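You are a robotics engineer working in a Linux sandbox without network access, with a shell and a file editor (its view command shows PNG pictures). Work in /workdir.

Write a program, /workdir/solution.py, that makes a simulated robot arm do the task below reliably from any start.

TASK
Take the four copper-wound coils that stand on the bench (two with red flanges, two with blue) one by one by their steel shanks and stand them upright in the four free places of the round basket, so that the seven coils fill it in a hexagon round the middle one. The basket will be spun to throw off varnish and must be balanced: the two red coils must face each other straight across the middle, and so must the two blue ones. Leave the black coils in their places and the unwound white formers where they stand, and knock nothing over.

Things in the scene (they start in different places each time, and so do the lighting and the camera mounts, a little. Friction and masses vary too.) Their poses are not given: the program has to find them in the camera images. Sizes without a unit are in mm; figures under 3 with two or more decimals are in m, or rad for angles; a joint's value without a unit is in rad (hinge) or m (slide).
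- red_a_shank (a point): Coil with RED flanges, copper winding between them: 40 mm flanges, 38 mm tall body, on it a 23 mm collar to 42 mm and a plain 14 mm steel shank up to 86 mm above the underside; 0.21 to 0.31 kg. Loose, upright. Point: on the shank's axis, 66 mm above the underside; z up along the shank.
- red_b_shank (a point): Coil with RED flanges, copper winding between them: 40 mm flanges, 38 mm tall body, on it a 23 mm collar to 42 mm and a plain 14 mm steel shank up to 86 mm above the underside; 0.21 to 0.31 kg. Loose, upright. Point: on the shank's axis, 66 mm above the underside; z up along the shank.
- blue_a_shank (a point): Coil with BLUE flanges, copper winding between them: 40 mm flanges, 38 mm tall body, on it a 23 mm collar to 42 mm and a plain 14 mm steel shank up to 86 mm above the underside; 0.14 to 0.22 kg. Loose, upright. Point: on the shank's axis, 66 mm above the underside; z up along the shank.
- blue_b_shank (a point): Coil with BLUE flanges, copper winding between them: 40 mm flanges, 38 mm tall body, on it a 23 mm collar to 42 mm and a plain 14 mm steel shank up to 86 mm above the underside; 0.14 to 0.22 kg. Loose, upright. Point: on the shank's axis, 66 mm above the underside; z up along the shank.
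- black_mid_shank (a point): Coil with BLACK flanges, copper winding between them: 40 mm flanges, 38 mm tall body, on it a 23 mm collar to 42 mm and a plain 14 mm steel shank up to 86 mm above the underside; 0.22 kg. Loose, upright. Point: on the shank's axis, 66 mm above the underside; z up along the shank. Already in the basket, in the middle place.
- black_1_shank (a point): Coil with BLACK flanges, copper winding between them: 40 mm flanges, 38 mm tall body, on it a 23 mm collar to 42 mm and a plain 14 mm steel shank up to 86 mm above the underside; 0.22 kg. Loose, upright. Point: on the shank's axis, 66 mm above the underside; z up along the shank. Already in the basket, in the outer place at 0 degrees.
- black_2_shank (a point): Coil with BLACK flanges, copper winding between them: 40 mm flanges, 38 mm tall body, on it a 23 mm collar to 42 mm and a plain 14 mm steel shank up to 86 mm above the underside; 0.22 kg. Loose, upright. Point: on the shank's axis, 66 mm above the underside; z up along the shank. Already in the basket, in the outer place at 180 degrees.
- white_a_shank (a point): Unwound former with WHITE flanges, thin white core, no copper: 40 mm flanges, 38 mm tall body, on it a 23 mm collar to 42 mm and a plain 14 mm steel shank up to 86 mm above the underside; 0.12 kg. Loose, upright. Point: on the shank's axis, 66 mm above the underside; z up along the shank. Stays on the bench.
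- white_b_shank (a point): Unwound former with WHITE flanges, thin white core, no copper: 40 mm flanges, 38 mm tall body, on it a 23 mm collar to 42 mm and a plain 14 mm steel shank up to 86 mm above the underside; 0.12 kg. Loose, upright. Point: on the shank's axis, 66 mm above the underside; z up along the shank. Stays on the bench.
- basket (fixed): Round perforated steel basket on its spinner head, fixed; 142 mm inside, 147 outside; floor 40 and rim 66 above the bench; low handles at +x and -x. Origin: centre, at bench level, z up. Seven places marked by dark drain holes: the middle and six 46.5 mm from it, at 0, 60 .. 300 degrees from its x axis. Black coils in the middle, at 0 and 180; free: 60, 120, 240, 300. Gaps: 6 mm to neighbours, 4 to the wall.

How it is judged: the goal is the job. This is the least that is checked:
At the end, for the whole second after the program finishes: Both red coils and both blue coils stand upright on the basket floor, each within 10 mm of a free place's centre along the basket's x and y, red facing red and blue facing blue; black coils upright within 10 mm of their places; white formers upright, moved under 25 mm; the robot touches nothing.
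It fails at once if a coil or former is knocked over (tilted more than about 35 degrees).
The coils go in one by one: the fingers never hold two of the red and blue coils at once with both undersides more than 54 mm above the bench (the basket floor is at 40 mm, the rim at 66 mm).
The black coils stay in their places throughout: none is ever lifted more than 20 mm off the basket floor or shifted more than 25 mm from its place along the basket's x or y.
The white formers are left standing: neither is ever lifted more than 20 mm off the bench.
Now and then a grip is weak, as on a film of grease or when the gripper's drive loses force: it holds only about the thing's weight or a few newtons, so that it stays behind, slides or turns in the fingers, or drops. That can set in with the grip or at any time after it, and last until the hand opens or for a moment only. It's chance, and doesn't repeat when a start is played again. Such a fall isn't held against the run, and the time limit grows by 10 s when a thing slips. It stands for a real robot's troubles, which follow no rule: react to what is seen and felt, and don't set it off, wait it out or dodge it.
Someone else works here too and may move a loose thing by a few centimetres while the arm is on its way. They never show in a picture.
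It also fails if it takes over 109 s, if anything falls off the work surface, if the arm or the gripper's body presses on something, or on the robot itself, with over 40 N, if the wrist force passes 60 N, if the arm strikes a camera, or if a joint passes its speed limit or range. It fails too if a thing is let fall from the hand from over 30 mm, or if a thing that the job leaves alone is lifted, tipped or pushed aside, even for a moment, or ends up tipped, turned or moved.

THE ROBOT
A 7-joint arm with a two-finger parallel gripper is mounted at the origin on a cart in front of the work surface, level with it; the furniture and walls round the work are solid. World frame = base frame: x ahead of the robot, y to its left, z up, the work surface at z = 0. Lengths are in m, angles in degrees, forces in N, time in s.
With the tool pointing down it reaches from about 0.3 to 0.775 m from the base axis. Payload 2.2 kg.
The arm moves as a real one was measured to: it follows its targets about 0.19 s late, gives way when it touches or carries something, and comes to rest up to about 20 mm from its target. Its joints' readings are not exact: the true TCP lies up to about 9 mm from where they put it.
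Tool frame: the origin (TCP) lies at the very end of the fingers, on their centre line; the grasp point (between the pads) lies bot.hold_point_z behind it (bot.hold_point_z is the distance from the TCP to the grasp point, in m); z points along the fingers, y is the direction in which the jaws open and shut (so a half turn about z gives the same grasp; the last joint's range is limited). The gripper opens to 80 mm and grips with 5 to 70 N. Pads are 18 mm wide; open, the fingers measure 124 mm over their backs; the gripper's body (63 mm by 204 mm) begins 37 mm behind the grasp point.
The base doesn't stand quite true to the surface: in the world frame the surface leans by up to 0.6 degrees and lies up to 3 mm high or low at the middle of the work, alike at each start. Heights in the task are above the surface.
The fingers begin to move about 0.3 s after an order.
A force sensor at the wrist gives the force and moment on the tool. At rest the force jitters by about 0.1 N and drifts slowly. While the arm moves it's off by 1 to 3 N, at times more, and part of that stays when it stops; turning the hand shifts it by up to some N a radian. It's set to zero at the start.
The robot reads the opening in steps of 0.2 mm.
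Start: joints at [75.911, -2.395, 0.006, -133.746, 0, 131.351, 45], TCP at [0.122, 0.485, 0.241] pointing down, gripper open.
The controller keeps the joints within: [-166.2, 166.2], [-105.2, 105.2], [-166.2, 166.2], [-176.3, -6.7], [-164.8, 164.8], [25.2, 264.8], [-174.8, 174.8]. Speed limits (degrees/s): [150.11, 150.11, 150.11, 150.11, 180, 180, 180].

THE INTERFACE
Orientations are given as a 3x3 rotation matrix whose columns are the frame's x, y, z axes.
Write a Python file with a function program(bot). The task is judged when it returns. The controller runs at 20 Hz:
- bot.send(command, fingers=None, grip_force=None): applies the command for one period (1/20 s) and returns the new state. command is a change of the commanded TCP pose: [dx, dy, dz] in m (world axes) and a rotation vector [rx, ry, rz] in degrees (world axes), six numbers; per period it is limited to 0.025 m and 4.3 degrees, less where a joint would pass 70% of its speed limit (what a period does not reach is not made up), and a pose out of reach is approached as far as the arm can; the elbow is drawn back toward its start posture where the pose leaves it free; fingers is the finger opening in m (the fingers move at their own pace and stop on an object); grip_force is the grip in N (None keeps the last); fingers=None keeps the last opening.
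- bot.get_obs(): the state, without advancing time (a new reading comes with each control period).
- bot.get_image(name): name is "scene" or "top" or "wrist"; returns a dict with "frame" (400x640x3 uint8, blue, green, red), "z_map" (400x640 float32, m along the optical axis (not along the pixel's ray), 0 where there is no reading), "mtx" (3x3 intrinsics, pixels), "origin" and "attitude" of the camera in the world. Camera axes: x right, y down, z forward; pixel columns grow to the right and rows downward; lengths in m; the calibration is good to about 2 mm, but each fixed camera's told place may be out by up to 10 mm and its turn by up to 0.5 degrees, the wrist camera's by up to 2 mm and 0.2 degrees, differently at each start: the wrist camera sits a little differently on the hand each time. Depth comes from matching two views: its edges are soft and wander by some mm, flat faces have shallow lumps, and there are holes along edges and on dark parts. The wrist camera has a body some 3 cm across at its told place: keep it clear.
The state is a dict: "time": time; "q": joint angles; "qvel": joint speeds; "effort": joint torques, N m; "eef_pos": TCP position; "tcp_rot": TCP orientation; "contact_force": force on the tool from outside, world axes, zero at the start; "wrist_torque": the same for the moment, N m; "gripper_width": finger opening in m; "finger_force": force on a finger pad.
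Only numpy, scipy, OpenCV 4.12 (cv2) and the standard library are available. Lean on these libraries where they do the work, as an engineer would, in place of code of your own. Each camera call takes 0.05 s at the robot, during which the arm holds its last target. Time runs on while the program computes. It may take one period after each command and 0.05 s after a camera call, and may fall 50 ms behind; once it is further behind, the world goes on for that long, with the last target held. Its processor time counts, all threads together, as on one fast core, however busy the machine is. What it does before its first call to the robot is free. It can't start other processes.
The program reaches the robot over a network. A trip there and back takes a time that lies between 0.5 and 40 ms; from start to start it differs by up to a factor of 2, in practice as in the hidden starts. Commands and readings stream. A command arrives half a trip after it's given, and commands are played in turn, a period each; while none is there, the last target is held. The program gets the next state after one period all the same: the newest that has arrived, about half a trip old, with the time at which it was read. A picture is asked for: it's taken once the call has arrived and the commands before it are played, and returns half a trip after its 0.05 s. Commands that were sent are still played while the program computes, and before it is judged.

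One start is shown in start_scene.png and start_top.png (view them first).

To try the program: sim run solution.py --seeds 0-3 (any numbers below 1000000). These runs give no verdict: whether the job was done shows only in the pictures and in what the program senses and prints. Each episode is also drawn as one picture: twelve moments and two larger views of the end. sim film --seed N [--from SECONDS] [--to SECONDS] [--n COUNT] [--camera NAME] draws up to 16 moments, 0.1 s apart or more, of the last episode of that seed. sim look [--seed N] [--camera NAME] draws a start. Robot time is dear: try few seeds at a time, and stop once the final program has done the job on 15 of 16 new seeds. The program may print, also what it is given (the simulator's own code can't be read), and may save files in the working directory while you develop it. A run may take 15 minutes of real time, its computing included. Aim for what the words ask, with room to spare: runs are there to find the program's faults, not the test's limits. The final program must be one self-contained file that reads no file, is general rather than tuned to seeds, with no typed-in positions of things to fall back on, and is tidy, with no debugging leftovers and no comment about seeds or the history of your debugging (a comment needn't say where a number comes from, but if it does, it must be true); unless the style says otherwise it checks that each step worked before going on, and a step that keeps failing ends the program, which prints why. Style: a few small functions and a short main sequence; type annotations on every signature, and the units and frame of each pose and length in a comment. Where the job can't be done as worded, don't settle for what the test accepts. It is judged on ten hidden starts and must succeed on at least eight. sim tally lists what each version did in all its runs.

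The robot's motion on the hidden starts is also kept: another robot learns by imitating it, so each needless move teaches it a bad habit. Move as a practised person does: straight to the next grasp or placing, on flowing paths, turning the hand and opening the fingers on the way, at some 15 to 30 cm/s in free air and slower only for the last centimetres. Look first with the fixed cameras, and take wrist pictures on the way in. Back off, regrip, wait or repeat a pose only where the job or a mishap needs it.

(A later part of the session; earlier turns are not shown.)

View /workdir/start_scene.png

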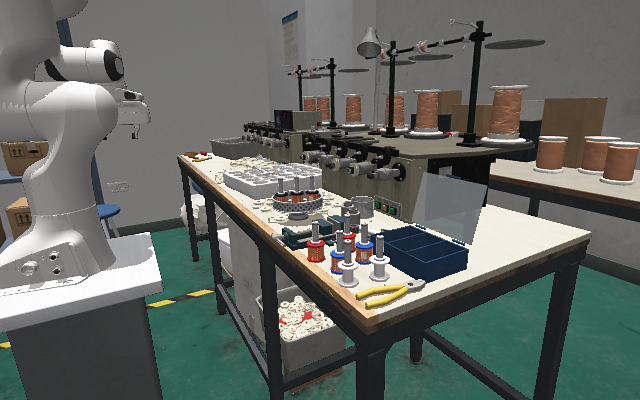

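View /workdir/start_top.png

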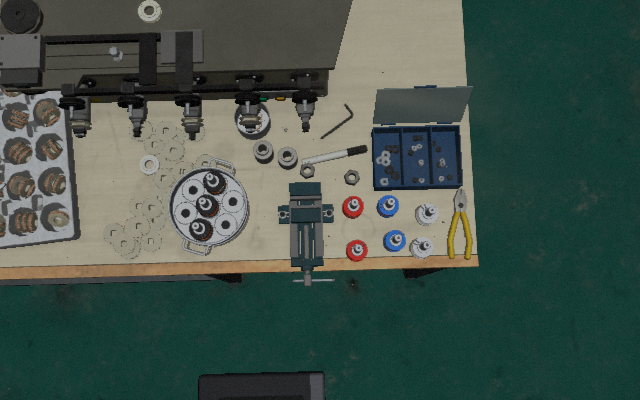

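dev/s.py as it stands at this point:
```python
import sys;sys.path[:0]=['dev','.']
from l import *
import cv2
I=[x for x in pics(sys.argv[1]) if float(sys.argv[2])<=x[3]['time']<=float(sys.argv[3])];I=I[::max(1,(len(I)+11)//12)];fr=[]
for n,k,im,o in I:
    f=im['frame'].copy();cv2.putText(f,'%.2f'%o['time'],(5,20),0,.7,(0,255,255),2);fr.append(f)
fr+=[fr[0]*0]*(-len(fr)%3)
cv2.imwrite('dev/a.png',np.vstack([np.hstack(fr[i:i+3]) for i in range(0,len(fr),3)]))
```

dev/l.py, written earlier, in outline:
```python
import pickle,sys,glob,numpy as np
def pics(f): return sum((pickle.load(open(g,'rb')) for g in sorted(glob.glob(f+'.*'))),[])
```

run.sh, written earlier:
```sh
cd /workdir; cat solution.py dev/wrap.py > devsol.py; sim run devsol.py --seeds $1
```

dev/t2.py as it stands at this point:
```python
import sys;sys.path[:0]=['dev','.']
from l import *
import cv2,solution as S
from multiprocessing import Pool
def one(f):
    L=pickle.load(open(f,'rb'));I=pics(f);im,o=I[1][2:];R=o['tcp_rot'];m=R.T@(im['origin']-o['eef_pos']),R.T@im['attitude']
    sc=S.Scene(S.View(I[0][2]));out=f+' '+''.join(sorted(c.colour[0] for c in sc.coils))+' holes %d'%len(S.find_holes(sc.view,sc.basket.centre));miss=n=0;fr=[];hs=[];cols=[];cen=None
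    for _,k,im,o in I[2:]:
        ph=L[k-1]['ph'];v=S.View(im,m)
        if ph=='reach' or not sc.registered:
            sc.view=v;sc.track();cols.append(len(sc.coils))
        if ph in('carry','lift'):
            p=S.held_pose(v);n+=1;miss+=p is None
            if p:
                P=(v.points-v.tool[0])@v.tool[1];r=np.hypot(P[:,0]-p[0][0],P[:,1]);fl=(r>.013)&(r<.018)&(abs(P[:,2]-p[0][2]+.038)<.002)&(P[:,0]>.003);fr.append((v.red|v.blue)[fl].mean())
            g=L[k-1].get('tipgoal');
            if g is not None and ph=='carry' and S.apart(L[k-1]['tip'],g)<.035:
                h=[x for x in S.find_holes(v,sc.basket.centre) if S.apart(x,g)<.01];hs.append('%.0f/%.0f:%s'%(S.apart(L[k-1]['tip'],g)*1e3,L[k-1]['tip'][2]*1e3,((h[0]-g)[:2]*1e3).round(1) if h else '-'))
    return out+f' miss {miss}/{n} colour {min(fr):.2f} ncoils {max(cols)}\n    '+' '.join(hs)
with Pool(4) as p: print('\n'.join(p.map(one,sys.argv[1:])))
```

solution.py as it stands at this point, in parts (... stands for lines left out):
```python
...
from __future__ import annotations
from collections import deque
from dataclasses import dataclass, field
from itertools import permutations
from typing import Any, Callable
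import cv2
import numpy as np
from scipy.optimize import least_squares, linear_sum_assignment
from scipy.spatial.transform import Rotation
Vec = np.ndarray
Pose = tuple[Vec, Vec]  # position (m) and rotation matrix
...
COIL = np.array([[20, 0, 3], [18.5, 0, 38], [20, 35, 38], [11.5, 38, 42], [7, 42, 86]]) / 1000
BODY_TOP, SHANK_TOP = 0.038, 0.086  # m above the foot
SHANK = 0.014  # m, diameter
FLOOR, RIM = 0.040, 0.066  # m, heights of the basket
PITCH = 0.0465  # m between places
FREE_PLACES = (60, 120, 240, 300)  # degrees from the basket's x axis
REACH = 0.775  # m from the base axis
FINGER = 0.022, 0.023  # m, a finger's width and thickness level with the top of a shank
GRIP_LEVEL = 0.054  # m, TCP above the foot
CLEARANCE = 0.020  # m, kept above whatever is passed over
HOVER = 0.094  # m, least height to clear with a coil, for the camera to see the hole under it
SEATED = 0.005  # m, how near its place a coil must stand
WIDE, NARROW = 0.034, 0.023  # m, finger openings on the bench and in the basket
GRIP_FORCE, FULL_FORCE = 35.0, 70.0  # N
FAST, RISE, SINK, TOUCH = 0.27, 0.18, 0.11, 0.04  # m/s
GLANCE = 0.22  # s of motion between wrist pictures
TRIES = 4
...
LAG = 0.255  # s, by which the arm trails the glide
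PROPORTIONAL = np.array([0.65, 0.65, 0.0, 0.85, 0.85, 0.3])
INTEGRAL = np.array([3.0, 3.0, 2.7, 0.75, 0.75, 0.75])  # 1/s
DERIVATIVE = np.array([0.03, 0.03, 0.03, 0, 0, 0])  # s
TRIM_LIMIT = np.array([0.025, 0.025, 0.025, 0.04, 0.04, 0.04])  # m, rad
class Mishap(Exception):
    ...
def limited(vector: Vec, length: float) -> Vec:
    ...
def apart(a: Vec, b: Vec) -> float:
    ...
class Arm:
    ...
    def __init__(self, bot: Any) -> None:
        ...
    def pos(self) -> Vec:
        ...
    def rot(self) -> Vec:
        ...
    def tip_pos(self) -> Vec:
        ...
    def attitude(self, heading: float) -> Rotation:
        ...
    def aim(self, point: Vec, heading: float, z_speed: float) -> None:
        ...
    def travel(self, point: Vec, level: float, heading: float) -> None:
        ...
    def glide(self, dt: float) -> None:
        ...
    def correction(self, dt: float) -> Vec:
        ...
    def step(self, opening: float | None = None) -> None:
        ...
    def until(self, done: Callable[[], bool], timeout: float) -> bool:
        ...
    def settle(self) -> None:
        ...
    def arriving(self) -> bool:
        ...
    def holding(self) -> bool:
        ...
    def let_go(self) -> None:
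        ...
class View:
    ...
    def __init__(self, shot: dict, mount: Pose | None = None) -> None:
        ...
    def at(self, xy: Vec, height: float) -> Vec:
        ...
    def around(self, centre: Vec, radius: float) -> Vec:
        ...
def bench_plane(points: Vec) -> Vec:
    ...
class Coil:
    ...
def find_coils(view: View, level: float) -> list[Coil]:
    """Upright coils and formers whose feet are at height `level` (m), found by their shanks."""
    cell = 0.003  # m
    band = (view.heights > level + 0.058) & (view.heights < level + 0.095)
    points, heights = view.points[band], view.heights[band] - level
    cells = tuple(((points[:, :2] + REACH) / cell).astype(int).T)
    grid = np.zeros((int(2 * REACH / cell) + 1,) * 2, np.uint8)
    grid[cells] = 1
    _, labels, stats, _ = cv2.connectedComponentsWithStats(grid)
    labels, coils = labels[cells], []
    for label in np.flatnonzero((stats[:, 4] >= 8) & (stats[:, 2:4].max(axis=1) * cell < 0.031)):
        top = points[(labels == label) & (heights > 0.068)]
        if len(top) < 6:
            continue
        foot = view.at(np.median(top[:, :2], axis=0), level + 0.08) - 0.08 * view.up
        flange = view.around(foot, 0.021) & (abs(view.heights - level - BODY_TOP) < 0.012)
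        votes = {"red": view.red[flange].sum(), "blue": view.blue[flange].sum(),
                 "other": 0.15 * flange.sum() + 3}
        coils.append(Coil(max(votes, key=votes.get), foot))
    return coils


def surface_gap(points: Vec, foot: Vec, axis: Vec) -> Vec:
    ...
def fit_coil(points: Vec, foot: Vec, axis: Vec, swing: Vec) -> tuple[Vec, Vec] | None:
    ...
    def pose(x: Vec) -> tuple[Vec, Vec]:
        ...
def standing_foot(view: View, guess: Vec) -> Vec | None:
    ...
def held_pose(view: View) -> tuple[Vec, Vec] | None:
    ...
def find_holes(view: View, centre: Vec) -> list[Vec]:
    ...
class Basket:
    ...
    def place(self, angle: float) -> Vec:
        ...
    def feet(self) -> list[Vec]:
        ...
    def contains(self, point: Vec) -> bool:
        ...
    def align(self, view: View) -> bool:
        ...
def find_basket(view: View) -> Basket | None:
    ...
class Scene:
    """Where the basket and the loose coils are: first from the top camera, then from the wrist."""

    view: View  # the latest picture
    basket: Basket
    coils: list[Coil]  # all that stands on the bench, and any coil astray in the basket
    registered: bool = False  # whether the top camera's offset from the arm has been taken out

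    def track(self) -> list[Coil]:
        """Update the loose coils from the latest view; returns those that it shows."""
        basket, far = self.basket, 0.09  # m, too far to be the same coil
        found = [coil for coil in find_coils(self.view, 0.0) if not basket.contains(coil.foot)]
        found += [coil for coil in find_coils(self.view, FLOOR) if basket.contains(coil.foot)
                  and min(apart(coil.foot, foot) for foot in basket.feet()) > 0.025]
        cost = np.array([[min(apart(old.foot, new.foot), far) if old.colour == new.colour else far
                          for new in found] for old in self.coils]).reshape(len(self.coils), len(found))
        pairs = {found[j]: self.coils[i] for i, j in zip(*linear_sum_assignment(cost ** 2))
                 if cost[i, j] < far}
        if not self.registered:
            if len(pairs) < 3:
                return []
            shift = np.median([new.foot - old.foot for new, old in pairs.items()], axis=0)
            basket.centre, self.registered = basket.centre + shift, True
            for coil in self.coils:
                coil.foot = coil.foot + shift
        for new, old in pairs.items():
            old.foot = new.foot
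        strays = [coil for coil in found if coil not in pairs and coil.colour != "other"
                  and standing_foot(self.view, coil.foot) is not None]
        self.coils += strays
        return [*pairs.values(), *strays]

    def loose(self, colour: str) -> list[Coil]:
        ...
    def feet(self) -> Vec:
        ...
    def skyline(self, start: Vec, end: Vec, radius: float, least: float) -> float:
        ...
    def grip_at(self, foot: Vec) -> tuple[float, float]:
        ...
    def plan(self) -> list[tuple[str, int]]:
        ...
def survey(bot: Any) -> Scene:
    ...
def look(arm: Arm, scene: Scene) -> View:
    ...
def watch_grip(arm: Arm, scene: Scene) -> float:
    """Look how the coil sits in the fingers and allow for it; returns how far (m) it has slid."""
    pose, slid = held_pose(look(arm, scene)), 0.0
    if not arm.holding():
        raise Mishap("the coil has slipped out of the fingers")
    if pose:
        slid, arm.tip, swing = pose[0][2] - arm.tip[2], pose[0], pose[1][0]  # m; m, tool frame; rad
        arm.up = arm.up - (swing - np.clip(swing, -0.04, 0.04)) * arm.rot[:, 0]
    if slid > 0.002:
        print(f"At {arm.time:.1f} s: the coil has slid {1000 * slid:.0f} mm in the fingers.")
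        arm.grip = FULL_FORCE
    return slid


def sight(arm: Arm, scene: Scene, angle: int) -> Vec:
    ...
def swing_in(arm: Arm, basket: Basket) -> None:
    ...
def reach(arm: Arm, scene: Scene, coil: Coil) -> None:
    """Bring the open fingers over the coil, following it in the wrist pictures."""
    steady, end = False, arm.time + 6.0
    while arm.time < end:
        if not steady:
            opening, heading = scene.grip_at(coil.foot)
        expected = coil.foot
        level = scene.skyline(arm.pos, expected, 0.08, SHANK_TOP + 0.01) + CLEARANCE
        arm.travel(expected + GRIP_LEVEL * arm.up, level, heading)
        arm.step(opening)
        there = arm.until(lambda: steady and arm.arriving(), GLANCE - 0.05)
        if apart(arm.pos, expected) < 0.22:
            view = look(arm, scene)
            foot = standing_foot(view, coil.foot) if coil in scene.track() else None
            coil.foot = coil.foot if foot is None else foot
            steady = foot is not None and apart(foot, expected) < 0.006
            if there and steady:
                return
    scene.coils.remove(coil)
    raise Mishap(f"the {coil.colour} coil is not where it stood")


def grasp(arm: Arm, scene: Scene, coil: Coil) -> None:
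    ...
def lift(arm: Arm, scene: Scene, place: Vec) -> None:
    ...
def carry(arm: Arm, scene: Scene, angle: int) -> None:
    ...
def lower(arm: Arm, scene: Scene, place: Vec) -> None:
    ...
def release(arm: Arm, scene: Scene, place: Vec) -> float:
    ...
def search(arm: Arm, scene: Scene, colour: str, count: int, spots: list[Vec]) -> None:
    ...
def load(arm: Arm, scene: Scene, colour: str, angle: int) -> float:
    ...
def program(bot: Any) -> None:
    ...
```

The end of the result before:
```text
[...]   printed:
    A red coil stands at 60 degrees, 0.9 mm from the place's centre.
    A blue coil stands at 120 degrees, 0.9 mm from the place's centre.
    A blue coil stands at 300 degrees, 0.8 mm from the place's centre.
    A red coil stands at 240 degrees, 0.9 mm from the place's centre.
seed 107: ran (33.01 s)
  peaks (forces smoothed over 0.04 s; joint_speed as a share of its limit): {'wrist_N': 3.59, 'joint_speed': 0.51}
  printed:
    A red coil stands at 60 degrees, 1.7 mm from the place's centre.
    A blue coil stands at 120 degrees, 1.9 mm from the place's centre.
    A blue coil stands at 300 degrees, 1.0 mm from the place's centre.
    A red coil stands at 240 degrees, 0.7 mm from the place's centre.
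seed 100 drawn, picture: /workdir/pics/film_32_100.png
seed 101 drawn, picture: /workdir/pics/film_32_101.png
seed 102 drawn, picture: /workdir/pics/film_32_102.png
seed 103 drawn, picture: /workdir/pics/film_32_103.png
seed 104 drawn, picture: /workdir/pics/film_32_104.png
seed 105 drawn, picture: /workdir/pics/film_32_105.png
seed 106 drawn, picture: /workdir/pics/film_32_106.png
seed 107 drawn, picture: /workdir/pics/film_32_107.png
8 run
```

```bash
cd /workdir; bash dev/run.sh 102; f=$(ls dev/log_*.pkl); python3 dev/s.py $f 10 12.6; python3 - $f <<'E'
import sys;sys.path[:0]=['dev','.']
from l import *
import solution as S
f=sys.argv[1];L=pickle.load(open(f,'rb'));I=pics(f);im,o=I[1][2:];R=o['tcp_rot'];m=R.T@(im['origin']-o['eef_pos']),R.T@im['attitude']
for _,k,im,o in I[2:]:
    if L[k-1]['ph'] in('reach','search') and o['time']<13:
        v=S.View(im,m);print('%.1f'%o['time'],o['eef_pos']*1e3,L[k-1]['goal'][:3]*1e3,[(c.colour[0],*(c.foot[:2]*1e3).astype(int).tolist(),S.standing_foot(v,c.foot) is not None) for c in S.find_coils(v,0)])
E
```

View /workdir/dev/a.png

```text
seed 102: ran (39.21 s)
  peaks (forces smoothed over 0.04 s; joint_speed as a share of its limit): {'wrist_N': 4.35, 'joint_speed': 0.5}; upsets: ['red_a was moved 26 mm at 3.0 s']
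  printed:
    A red coil stands at 60 degrees, 1.2 mm from the place's centre.
    At 15.7 s: the blue coil is not where it stood.
    A blue coil stands at 120 degrees, 1.4 mm from the place's centre.
    A blue coil stands at 300 degrees, 0.3 mm from the place's centre.
    A red coil stands at 240 degrees, 1.0 mm from the place's centre.
    dev/log_2806270.pkl
seed 102 drawn, picture: /workdir/pics/film_33_102.png
1 run
dev/log_2806270.pkl swing_in 1.6 
  reach 2.0 grasp 1.3(e2.6 z-1.8) lift 0.6 carry 2.1 lower 0.9(e2.1 F0) let_go 0.4 release 0.6(e2.3) 
  reach 6.0 search 0.1 settle 0.2 search 0.1 
  reach 0.4 grasp 1.3(e2.4 z-0.5) lift 0.5 carry 2.3 lower 0.9(e1.1 F0) let_go 0.4 release 0.6(e2.1) 
  reach 2.0 grasp 1.3(e2.7 z-0.1) lift 0.6 carry 1.9 lower 0.9(e1.5 F1) let_go 0.4 release 0.6(e3.1) 
  reach 1.5 grasp 1.4(e3.5 z-0.8) lift 0.6 carry 1.7 lower 0.9(e0.8 F1) let_go 0.4 release 0.6(e1.7) settle 0.2 q7min -147
3.1 [477.1 -92.4 171.5] [ 540.5 -233.8  152.0] [('b', 476, -376, True), ('r', 478, -317, True), ('o', 476, -247, True), ('r', 525, -263, True), ('b', 543, -312, True)]
3.4 [ 505.9 -170.2  159.2] [ 528.0 -267.6  116.6] [('b', 473, -378, True), ('r', 476, -319, True), ('o', 474, -249, True), ('r', 523, -265, True), ('o', 540, -385, True), ('b', 541, -315, True)]
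3.7 [ 520.1 -241.6  136.6] [ 526.3 -268.4  116.5] [('b', 471, -379, True), ('r', 474, -320, True), ('o', 473, -251, True), ('r', 521, -267, True), ('o', 537, -385, True), ('b', 537, -317, True)]
3.8 [ 523.7 -255.9  128.5] [ 524.2 -269.2  116.2] [('b', 471, -379, True), ('o', 472, -252, True), ('r', 474, -320, True), ('r', 520, -267, True), ('b', 529, -305, True), ('o', 537, -386, True), ('b', 536, -319, True)]
10.8 [ 536.4 -127.1  147.9] [ 529.1 -304.6  145.5] [('r', 478, -319, True), ('o', 477, -249, True), ('o', 541, -385, True), ('b', 544, -314, True)]
11.1 [ 535.3 -207.5  145.7] [ 529.3 -304.6  117.5] [('b', 473, -379, True), ('r', 476, -320, True), ('o', 475, -250, True), ('o', 517, -1, True), ('o', 539, -386, True), ('b', 541, -316, True)]
11.4 [ 529.5 -280.7  128.6] [ 529.4 -304.5  117.0] [('b', 471, -379, True), ('o', 472, -253, True), ('r', 473, -320, True), ('o', 537, -387, True), ('b', 536, -315, True)]
11.7 [ 530.1 -303.2  119.6] [ 529.6 -304.5  116.3] [('b', 470, -380, True), ('r', 472, -321, True), ('o', 471, -254, True), ('o', 535, -386, True), ('b', 537, -318, True)]
12.1 [ 530.0 -303.7  116.1] [ 529.6 -304.4  115.9] [('b', 470, -380, True), ('r', 472, -321, True), ('o', 471, -254, True), ('o', 533, -387, True), ('b', 537, -318, True)]
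12.4 [ 529.5 -304.4  115.8] [ 529.6 -304.4  115.8] [('b', 470, -380, True), ('r', 472, -321, True), ('o', 471, -255, True), ('o', 533, -386, True), ('b', 536, -318, True)]
12.7 [ 529.8 -303.6  115.5] [ 529.6 -304.4  115.8] [('b', 470, -380, True), ('r', 472, -321, True), ('o', 471, -255, True), ('o', 533, -386, True), ('b', 537, -318, True)]
13.0 [ 529.1 -304.5  115.2] [ 529.6 -304.4  115.8] [('b', 470, -380, True), ('r', 472, -321, True), ('o', 471, -255, True), ('o', 533, -386, True), ('b', 537, -318, True)]
```

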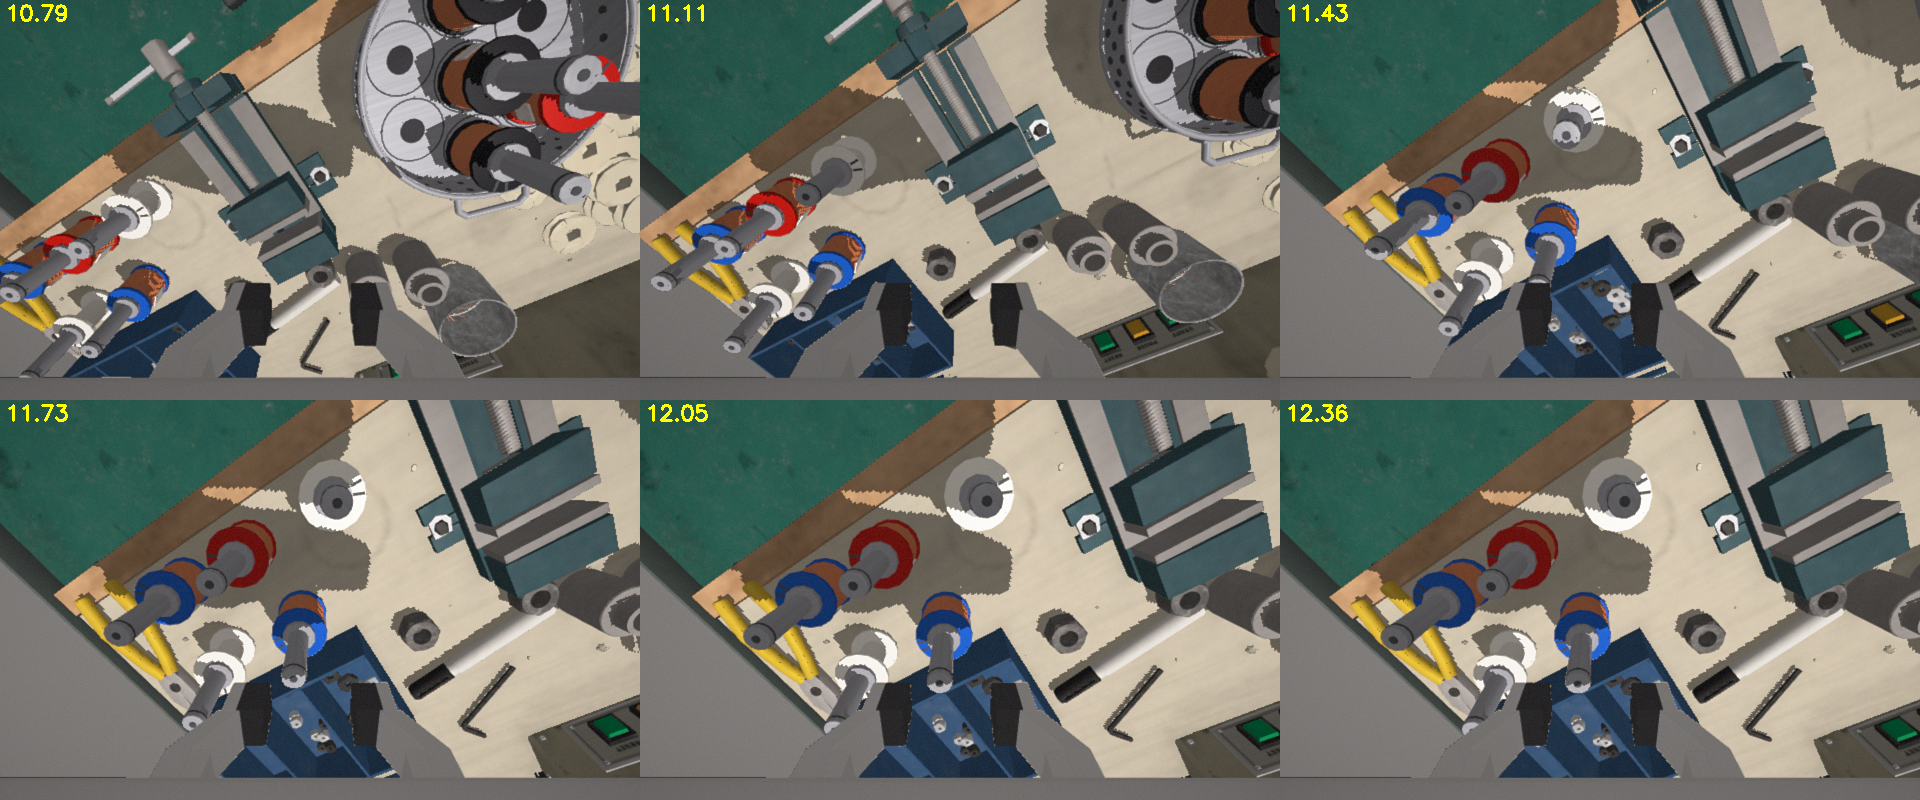

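```bash
cd /workdir; python3 - <<'E'
s=open('solution.py').read()
def rep(a,b):
    global s
    assert a in s,a
    s=s.replace(a,b)
rep('''    for label in np.flatnonzero((stats[:, 4] >= 8) & (stats[:, 2:4].max(axis=1) * cell < 0.031)):
''','''    slim = np.flatnonzero((stats[:, 4] >= 8) & (stats[:, 2:4].max(axis=1) * cell < 0.031))
    for label in sorted(slim, key=lambda label: -np.sum(labels == label)):
''')
rep('''        flange = view.around(foot, 0.021)''','''        if any(apart(foot, coil.foot) < 0.035 for coil in coils):  # loose points by a plainer shank
            continue
        flange = view.around(foot, 0.021)''')
rep('''    def track(self) -> list[Coil]:
        """Update the loose coils from the latest view; returns those that it shows."""''','''    def track(self) -> list[Coil]:
        """Update the loose coils from the latest view; returns all that it shows, known or not."""''')
rep('''        strays = [coil for coil in found if coil not in pairs and coil.colour != "other"
                  and standing_foot(self.view, coil.foot) is not None]
        self.coils += strays
        return [*pairs.values(), *strays]
''','''        return [pairs.get(coil, coil) for coil in found]
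''')
rep('''        look(arm, scene)
        scene.track()
''','''        view = look(arm, scene)
        scene.coils += [coil for coil in scene.track() if coil not in scene.coils
                        and coil.colour == colour and standing_foot(view, coil.foot) is not None]
''')
rep('''            if there and steady:
                return
''','''            if there and steady:
                return
            if foot is None and arm.arriving():
                end = min(end, arm.time + 1.5)
''')
open('solution.py','w').write(s)
E
sed -i 's/sc.view=v;sc.track();cols.append(len(sc.coils))/sc.view=v;cols.append(sum(c.colour!="other" and c not in sc.coils and not sc.basket.contains(c.foot) for c in sc.track()))/; s/sc=S.Scene(S.View(I\[0\]\[2\]))/sc=S.survey(type("B",(),{"get_image":lambda s,n:I[0][2]})())/' dev/t2.py
OMP_NUM_THREADS=1 OPENBLAS_NUM_THREADS=1 python3 dev/t2.py dev/old/log_25[56]*.pkl dev/old/log_26*.pkl dev/log_*.pkl | grep log
W=300 bash dev/run.sh 102 "('lift',1,1,.0146,1),('lift',3,1,.016,20),('lower',5,1,.016,30)"
```

```text
dev/old/log_2555408.pkl bboorr holes 4 miss 0/31 colour 0.92 ncoils 0
dev/old/log_2555505.pkl bboorr holes 5 miss 0/33 colour 0.89 ncoils 1
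dev/old/log_2556995.pkl bboorr holes 4 miss 0/33 colour 0.89 ncoils 0
dev/old/log_2562514.pkl bboorr holes 4 miss 0/31 colour 0.92 ncoils 0
dev/old/log_2632358.pkl bboorr holes 4 miss 0/28 colour 0.92 ncoils 0
dev/old/log_2632445.pkl bboorr holes 4 miss 0/25 colour 0.91 ncoils 0
dev/old/log_2634094.pkl bboorr holes 5 miss 0/28 colour 0.92 ncoils 0
dev/old/log_2642916.pkl bboorr holes 4 miss 0/28 colour 0.92 ncoils 0
dev/old/log_2683883.pkl bboorr holes 4 miss 0/27 colour 0.91 ncoils 0
dev/old/log_2684749.pkl bboorr holes 4 miss 0/32 colour 0.90 ncoils 0
dev/old/log_2690946.pkl bboorr holes 4 miss 0/26 colour 0.93 ncoils 0
dev/old/log_2694903.pkl bboorr holes 5 miss 0/26 colour 0.89 ncoils 0
dev/log_2806270.pkl bboorr holes 4 miss 0/32 colour 0.91 ncoils 0
seed 102: ran (43.78 s, 0.05 s of it while the program computed)
  peaks (forces smoothed over 0.04 s; joint_speed as a share of its limit): {'wrist_N': 9.28, 'joint_speed': 0.5}; upsets: ['red_a was moved 26 mm at 3.0 s']
  printed:
    inject lift 1 5.1
    At 5.8 s: the coil has slid 4 mm in the fingers.
    A red coil stands at 60 degrees, 1.1 mm from the place's centre.
    A blue coil stands at 120 degrees, 1.2 mm from the place's centre.
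    inject lift 3 20.76
    At 21.1 s: the coil has slid 10 mm in the fingers.
    At 22.3 s: the coil has slid 14 mm in the fingers.
    At 22.7 s: the grip is too weak to carry the coil.
    A blue coil stands at 300 degrees, 0.3 mm from the place's centre.
    inject lower 5 35.71
    At 37.2 s: the coil does not stand in its place.
    A red coil stands at 240 degrees, 1.0 mm from the place's centre.
    dev/log_2817452.pkl
seed 102 drawn, picture: /workdir/pics/film_34_102.png
1 run
dev/log_2817452.pkl swing_in 1.6 
  reach 2.0 grasp 1.3(e2.6 z-1.8) lift 0.5 carry 2.1 lower 1.0(e2.1 F0) let_go 0.4 release 0.5(e2.4) 
  reach 1.7 grasp 1.3(e2.5 z-0.2) lift 0.5 carry 2.3 lower 0.9(e1.3 F0) let_go 0.4 release 0.6(e1.8) 
  reach 2.0 grasp 1.3(e2.8 z0.0) lift 0.4 settle 0.2 lower 0.9(e3.8 F8) let_go 0.4 search 0.1 settle 0.7 search 0.1 
  reach 0.4 grasp 1.8(e3.7 z1.9) lift 0.7 carry 1.8 lower 1.0(e2.1 F1) let_go 0.4 release 0.5(e3.8) 
  reach 1.5 grasp 1.4(e3.2 z-0.8) lift 0.6 carry 1.7 lower 1.1(e2.4 F2) let_go 0.1 release 0.4(e4.9) search 0.1 settle 0.2 search 0.1 
  reach 0.4 grasp 1.1(e1.6 z-1.2) lift 0.4 carry 0.4 lower 1.2(e1.4 F0) let_go 0.4 release 0.6(e1.7) settle 0.2 q7min -147
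```

```bash
cd /workdir; sim run solution.py --seeds 200-207 | grep -v drawn | sed 's/(forces smoothed.*limit)//; s/ mm from the place.s centre//'
cat > dev/ends.py <<'E'
import sys,glob,cv2,numpy as np,os
fr=[]
for s in range(int(sys.argv[1]),int(sys.argv[2])+1):
    f=max(glob.glob(f'pics/film_*_{s}.png'),key=os.path.getmtime);a=cv2.imread(f)[675:];a=np.hstack([a[:,120:520],a[80:380,750:1150].repeat(1,0)[np.linspace(0,299,len(a)).astype(int)]]);cv2.putText(a,str(s),(5,30),0,1,(0,255,255),2);fr.append(a)
cv2.imwrite('dev/a.png',np.vstack([np.hstack(fr[i:i+2]) for i in range(0,len(fr),2)]))
E
python3 dev/ends.py 200 207
```

View /workdir/dev/a.png

```text
seed 200: ran (33.69 s)
  peaks : {'wrist_N': 3.81, 'joint_speed': 0.5}
  printed:
    A red coil stands at 240 degrees, 1.3.
    A blue coil stands at 300 degrees, 1.9.
    A blue coil stands at 120 degrees, 0.8.
    A red coil stands at 60 degrees, 0.6.
seed 201: ran (33.6 s)
  peaks : {'wrist_N': 3.8, 'joint_speed': 0.51}
  printed:
    A red coil stands at 60 degrees, 1.3.
    A blue coil stands at 120 degrees, 1.8.
    A blue coil stands at 300 degrees, 0.7.
    A red coil stands at 240 degrees, 0.4.
seed 202: ran (32.89 s)
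  peaks : {'wrist_N': 3.32, 'joint_speed': 0.5}
  printed:
    A red coil stands at 240 degrees, 2.0.
    A blue coil stands at 300 degrees, 2.0.
    A blue coil stands at 120 degrees, 1.0.
    A red coil stands at 60 degrees, 1.0.
seed 203: ran (34.31 s)
  peaks : {'wrist_N': 4.12, 'joint_speed': 0.51}; upsets: ['red_a was moved 23 mm at 3.7 s']
  printed:
    A red coil stands at 60 degrees, 1.1.
    At 16.2 s: the coil has slid 4 mm in the fingers.
    A blue coil stands at 120 degrees, 1.2.
    A blue coil stands at 300 degrees, 1.3.
    A red coil stands at 240 degrees, 0.7.
seed 204: ran (33.6 s)
  peaks : {'wrist_N': 4.02, 'joint_speed': 0.51}
  printed:
    A red coil stands at 60 degrees, 1.4.
    A blue coil stands at 120 degrees, 1.4.
    A blue coil stands at 300 degrees, 1.6.
    A red coil stands at 240 degrees, 0.8.
seed 205: ran (33.34 s)
  peaks : {'wrist_N': 3.7, 'joint_speed': 0.51}; upsets: ['red_a was moved 21 mm at 3.5 s']
  printed:
    A red coil stands at 240 degrees, 1.0.
    A blue coil stands at 300 degrees, 1.5.
    A blue coil stands at 120 degrees, 0.8.
    A red coil stands at 60 degrees, 0.4.
seed 206: ran (32.82 s)
  peaks : {'wrist_N': 3.97, 'joint_speed': 0.52}; upsets: ['red_a was moved 22 mm at 3.4 s']
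  printed:
    A red coil stands at 60 degrees, 1.2.
    A blue coil stands at 120 degrees, 1.0.
    A blue coil stands at 300 degrees, 1.3.
    A red coil stands at 240 degrees, 1.7.
seed 207: ran (33.43 s)
  peaks : {'wrist_N': 3.47, 'joint_speed': 0.5}; upsets: ['red_a was moved 16 mm at 3.3 s']
  printed:
    A red coil stands at 60 degrees, 1.3.
    A blue coil stands at 120 degrees, 1.8.
    A blue coil stands at 300 degrees, 0.5.
    A red coil stands at 240 degrees, 0.4.
8 run
```

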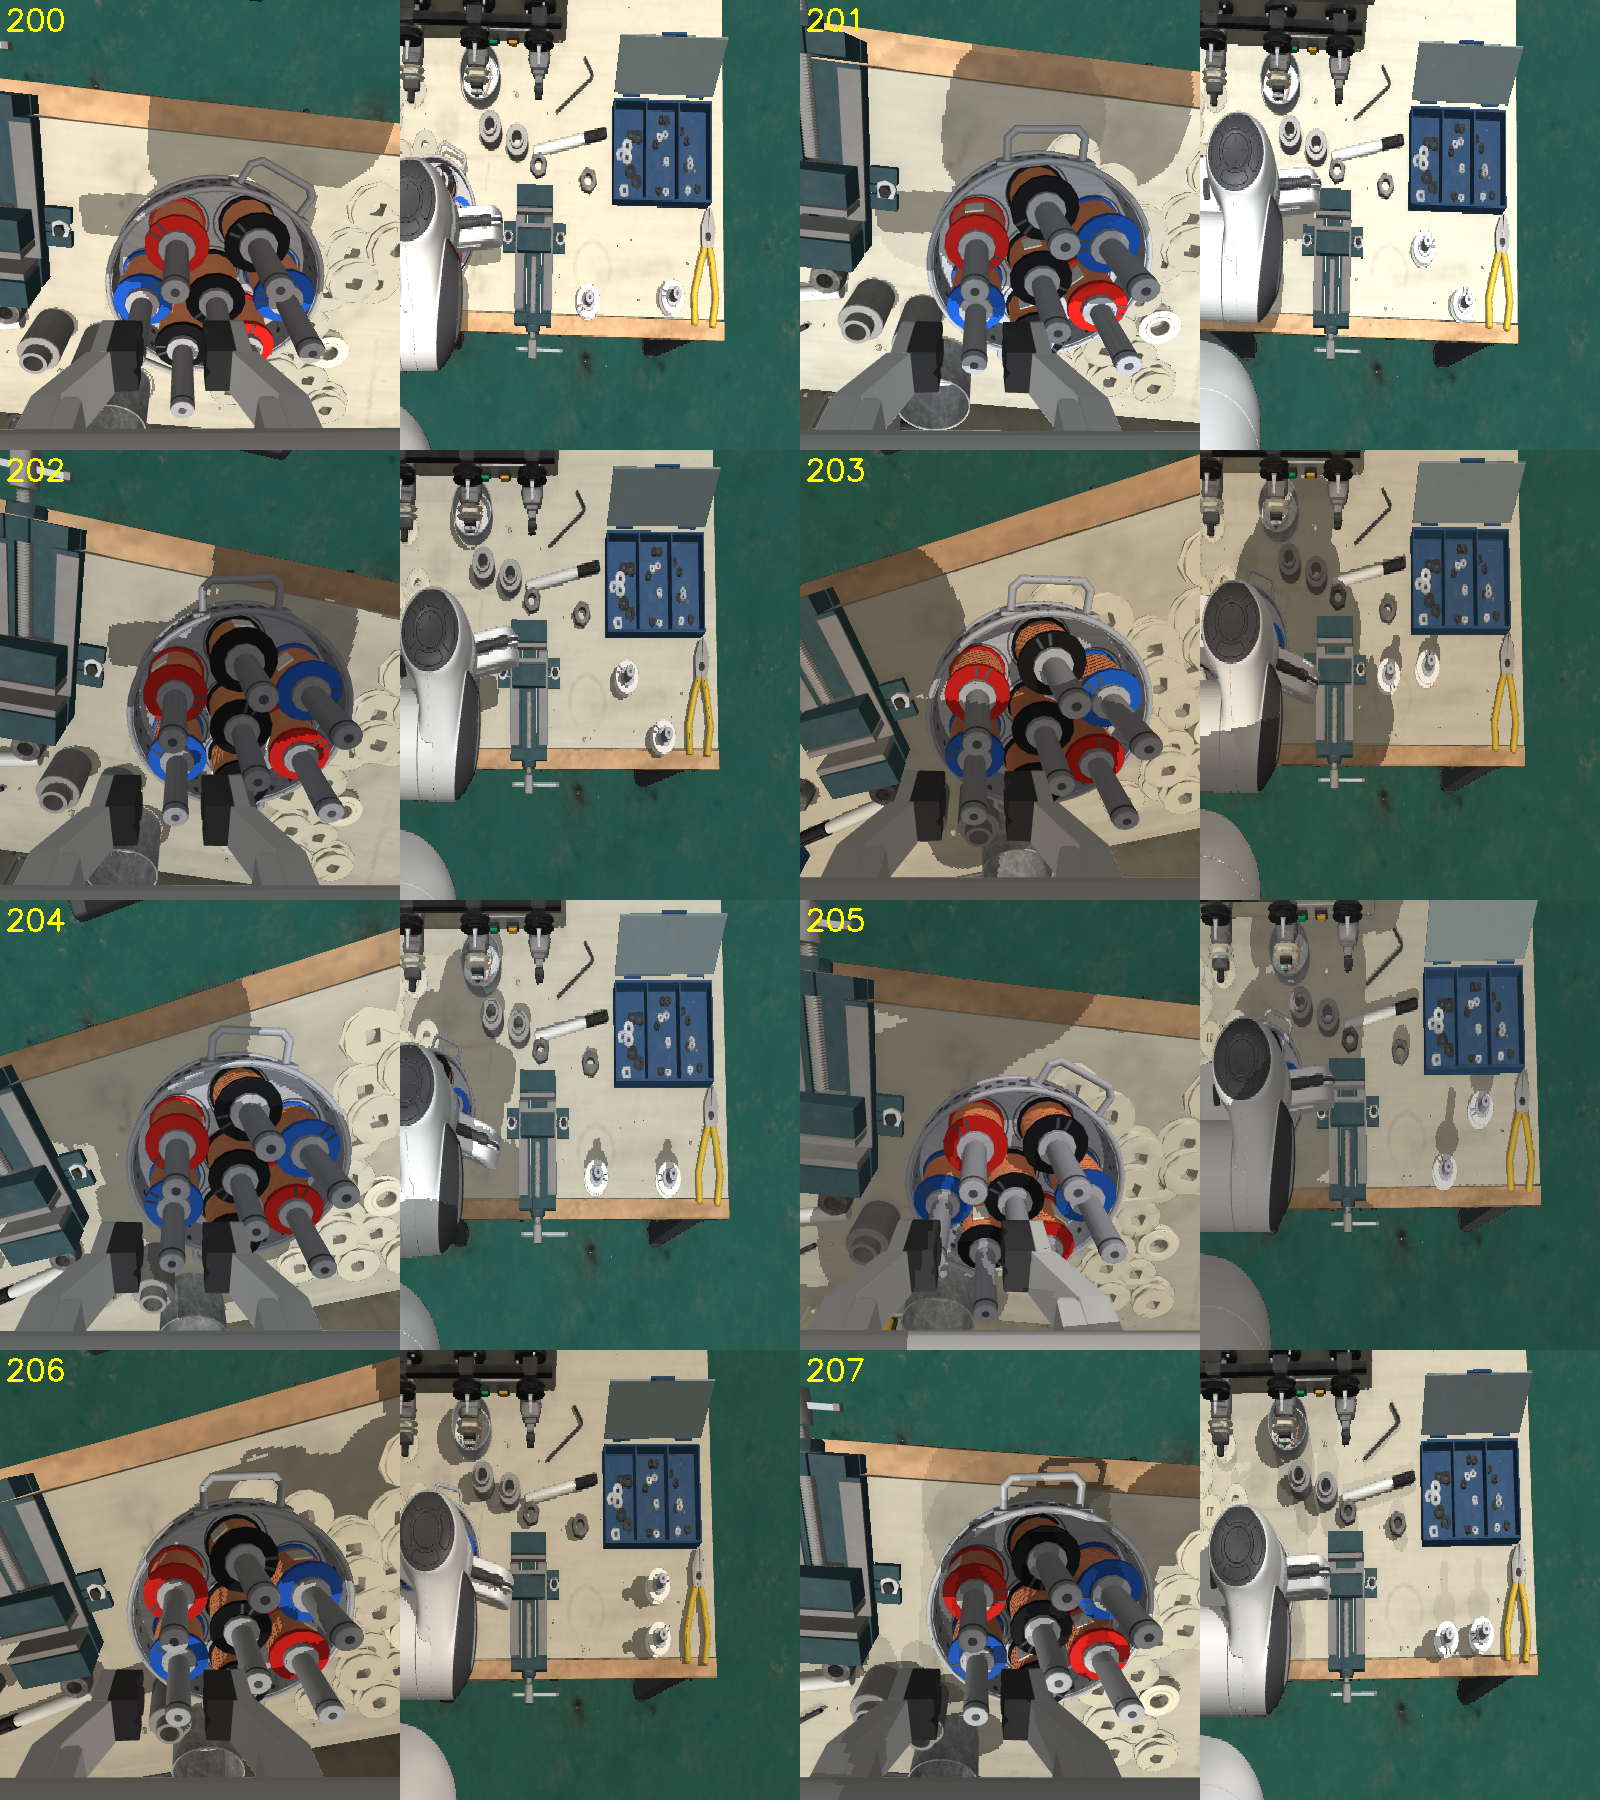

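```bash
cd /workdir; sim run solution.py --seeds 208-215 | grep -v drawn | sed 's/(forces smoothed.*limit)//; s/ mm from the place.s centre//'; python3 dev/ends.py 208 215; sim tally | tail -30
```

View /workdir/dev/a.png

```text
seed 208: ran (33.67 s)
  peaks : {'wrist_N': 3.63, 'joint_speed': 0.51}
  printed:
    A red coil stands at 240 degrees, 1.3.
    A blue coil stands at 300 degrees, 1.8.
    A blue coil stands at 120 degrees, 0.8.
    A red coil stands at 60 degrees, 0.8.
seed 209: ran (35.0 s)
  peaks : {'wrist_N': 3.79, 'joint_speed': 0.5}
  printed:
    A red coil stands at 60 degrees, 1.1.
    A blue coil stands at 120 degrees, 1.8.
    A blue coil stands at 300 degrees, 1.8.
    A red coil stands at 240 degrees, 1.4.
seed 210: ran (34.69 s)
  peaks : {'wrist_N': 4.74, 'joint_speed': 0.51}; upsets: ['red_a was moved 23 mm at 3.3 s']
  printed:
    A red coil stands at 60 degrees, 1.7.
    A blue coil stands at 120 degrees, 2.0.
    A blue coil stands at 300 degrees, 0.8.
    A red coil stands at 240 degrees, 0.5.
seed 211: ran (32.45 s)
  peaks : {'wrist_N': 4.13, 'joint_speed': 0.5}; upsets: ['red_a was moved 22 mm at 3.4 s']
  printed:
    A red coil stands at 240 degrees, 1.6.
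    A blue coil stands at 300 degrees, 1.7.
    A blue coil stands at 120 degrees, 1.6.
    A red coil stands at 60 degrees, 0.7.
seed 212: ran (34.46 s)
  peaks : {'wrist_N': 3.89, 'joint_speed': 0.51}
  printed:
    A red coil stands at 240 degrees, 1.6.
    A blue coil stands at 300 degrees, 1.5.
    A blue coil stands at 120 degrees, 0.4.
    A red coil stands at 60 degrees, 0.6.
seed 213: ran (33.32 s)
  peaks : {'wrist_N': 7.84, 'joint_speed': 0.5}
  printed:
    A red coil stands at 60 degrees, 1.5.
    A blue coil stands at 120 degrees, 1.9.
    A blue coil stands at 300 degrees, 0.4.
    A red coil stands at 240 degrees, 1.3.
seed 214: ran (33.13 s)
  peaks : {'wrist_N': 4.02, 'joint_speed': 0.5}; upsets: ['red_a was moved 24 mm at 2.9 s']
  printed:
    A red coil stands at 60 degrees, 1.3.
    A blue coil stands at 120 degrees, 1.2.
    A blue coil stands at 300 degrees, 0.4.
    A red coil stands at 240 degrees, 0.8.
seed 215: ran (33.77 s)
  peaks : {'wrist_N': 3.97, 'joint_speed': 0.51}; upsets: ['red_a was moved 25 mm at 3.3 s']
  printed:
    A red coil stands at 60 degrees, 1.4.
    A blue coil stands at 120 degrees, 1.3.
    A blue coil stands at 300 degrees, 0.8.
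    A red coil stands at 240 degrees, 1.8.
8 run
versions 1-1: 6 runs
version 2, ex.py: 1 runs, on seeds 0; peak wrist force 1 N, highest fall 0 mm, largest shift of a thing to be left alone 0 mm
version 3, devsol.py: 1 runs, on seeds 0; peak wrist force 19 N, highest fall 0 mm, largest shift of a thing to be left alone 0 mm
version 4, devsol.py: 2 runs, on seeds 0-1; peak wrist force 28 N, highest fall 0 mm, largest shift of a thing to be left alone 0 mm
version 5, devsol.py: 4 runs, on seeds 1-4; peak wrist force 5 N, highest fall 0 mm, largest shift of a thing to be left alone 0 mm
version 6, devsol.py: 4 runs, on seeds 5-8; peak wrist force 8 N, highest fall 0 mm, largest shift of a thing to be left alone 0 mm
version 7, devsol.py: 4 runs, on seeds 9-12; peak wrist force 9 N, highest fall 0 mm, largest shift of a thing to be left alone 0 mm
version 8, devsol.py: 1 runs, on seeds 12; peak wrist force 12 N, highest fall 23 mm, largest shift of a thing to be left alone 0 mm
version 9, devsol.py: 1 runs, on seeds 9; peak wrist force 4 N, highest fall 52 mm, largest shift of a thing to be left alone 2 mm
version 10, solution.py: 8 runs, on seeds 100-107; peak wrist force 4 N, highest fall 0 mm, largest shift of a thing to be left alone 0 mm
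version 11, devsol.py: 1 runs, on seeds 102; peak wrist force 4 N, highest fall 0 mm, largest shift of a thing to be left alone 0 mm
version 12, devsol.py: 1 runs, on seeds 102; peak wrist force 9 N, highest fall 34 mm, largest shift of a thing to be left alone 0 mm
version 13, solution.py as it stands: 16 runs, on seeds 200-215; peak wrist force 8 N, highest fall 1 mm, largest shift of a thing to be left alone 0 mm
```

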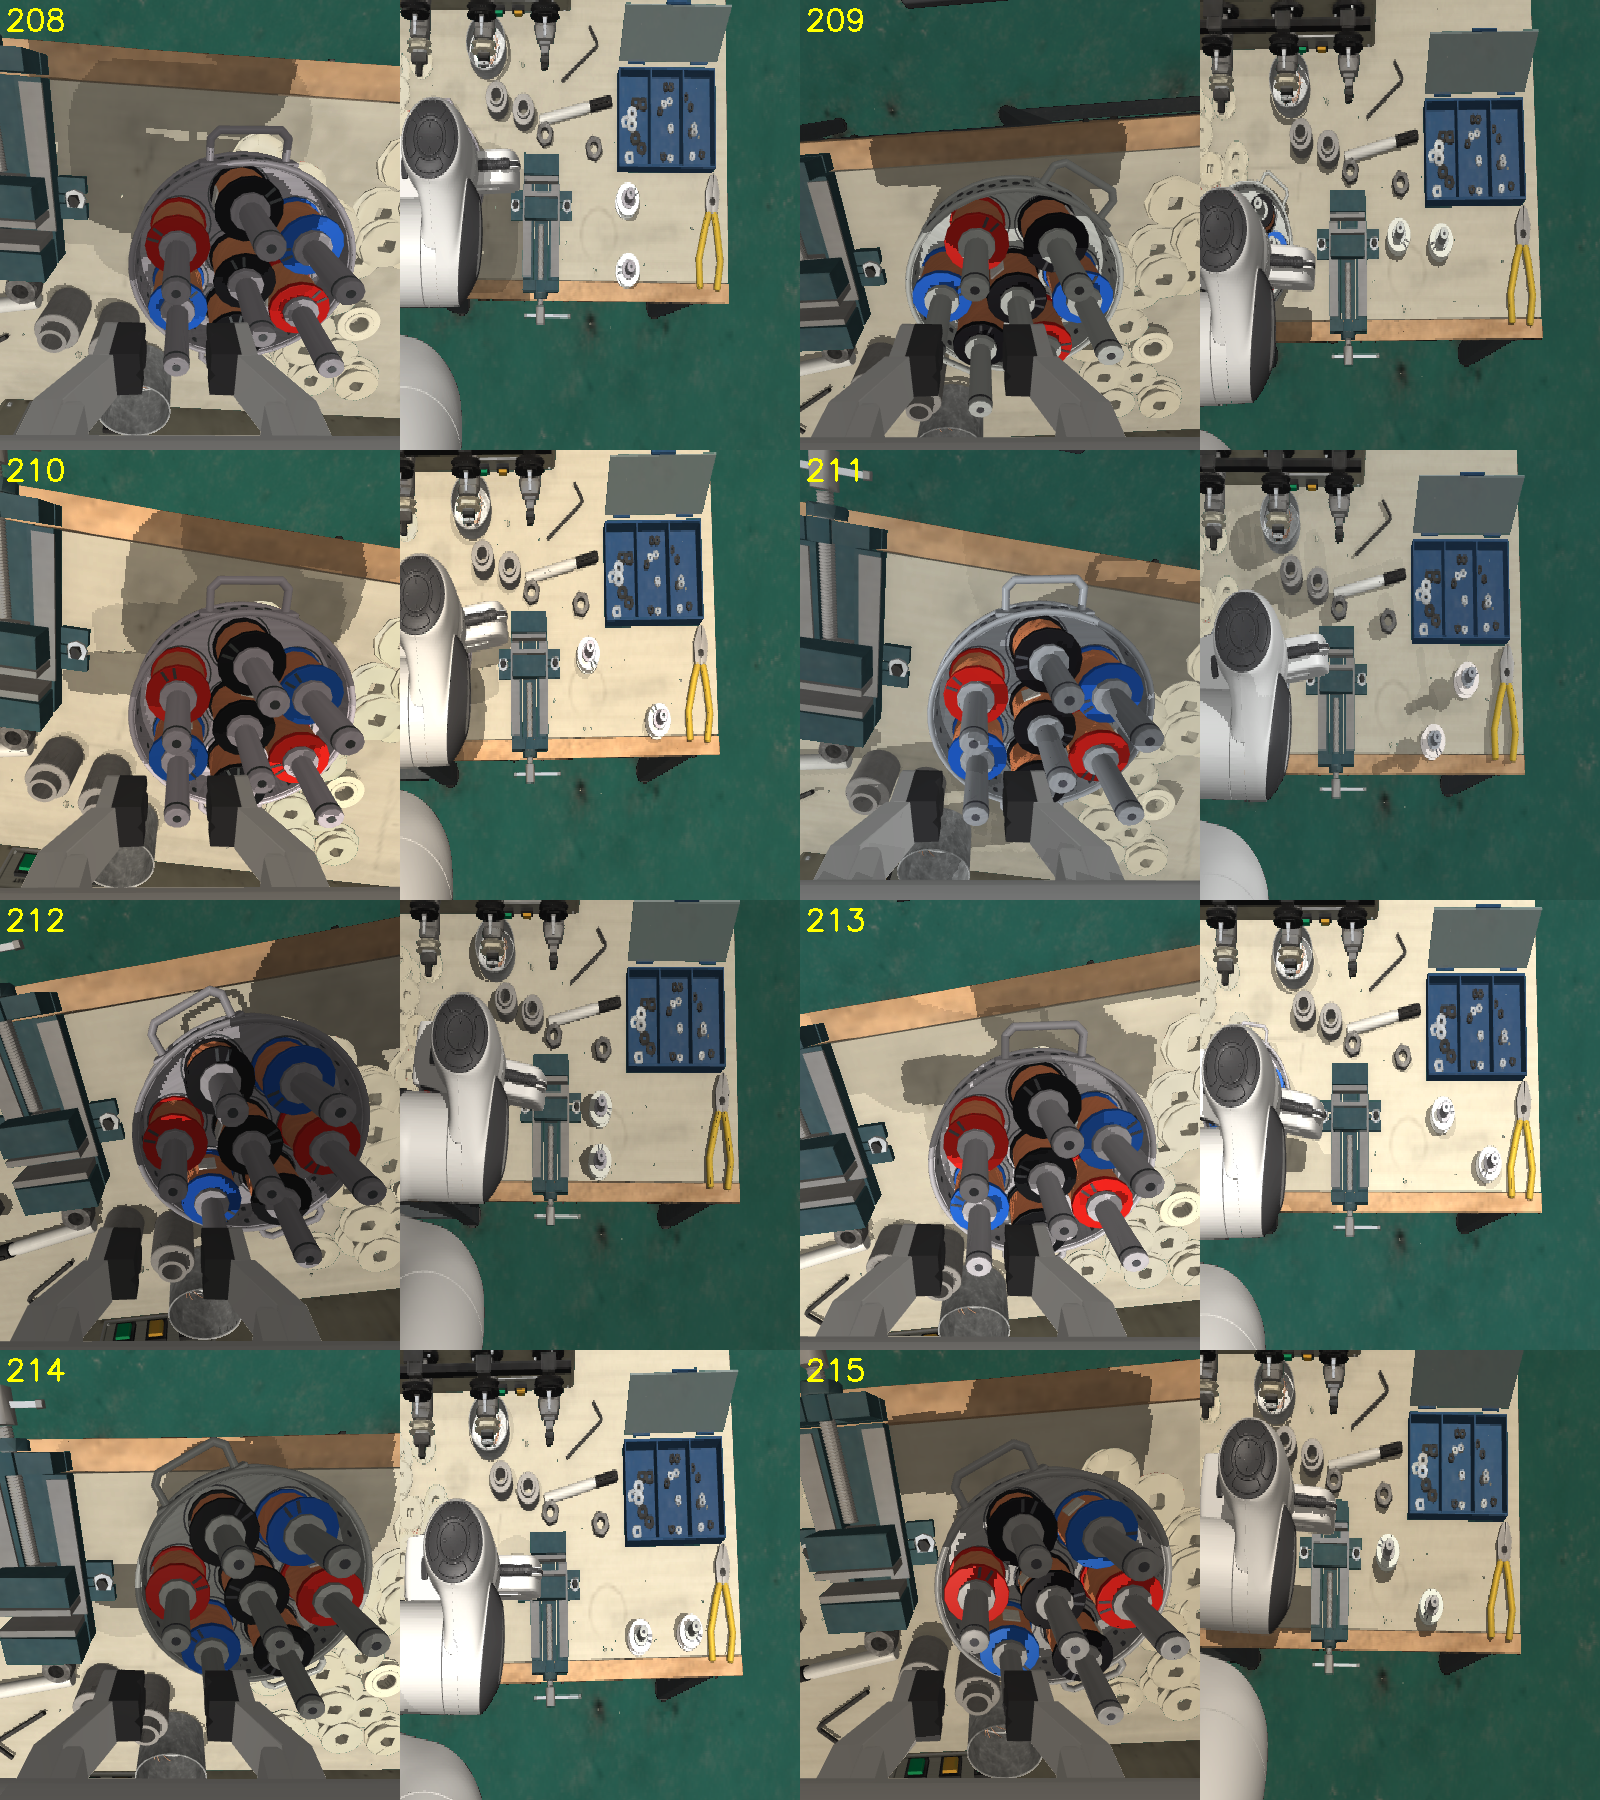

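```bash
cd /workdir; rm -rf dev/old dev/log_* dev/*.pkl devsol.py cap.py ex.py __pycache__; grep -nE "DBG|seed|open\(" solution.py; wc -l solution.py; ls
```

```text
684 solution.py
dev
pics
solution.py
start_scene.png
start_top.png
```

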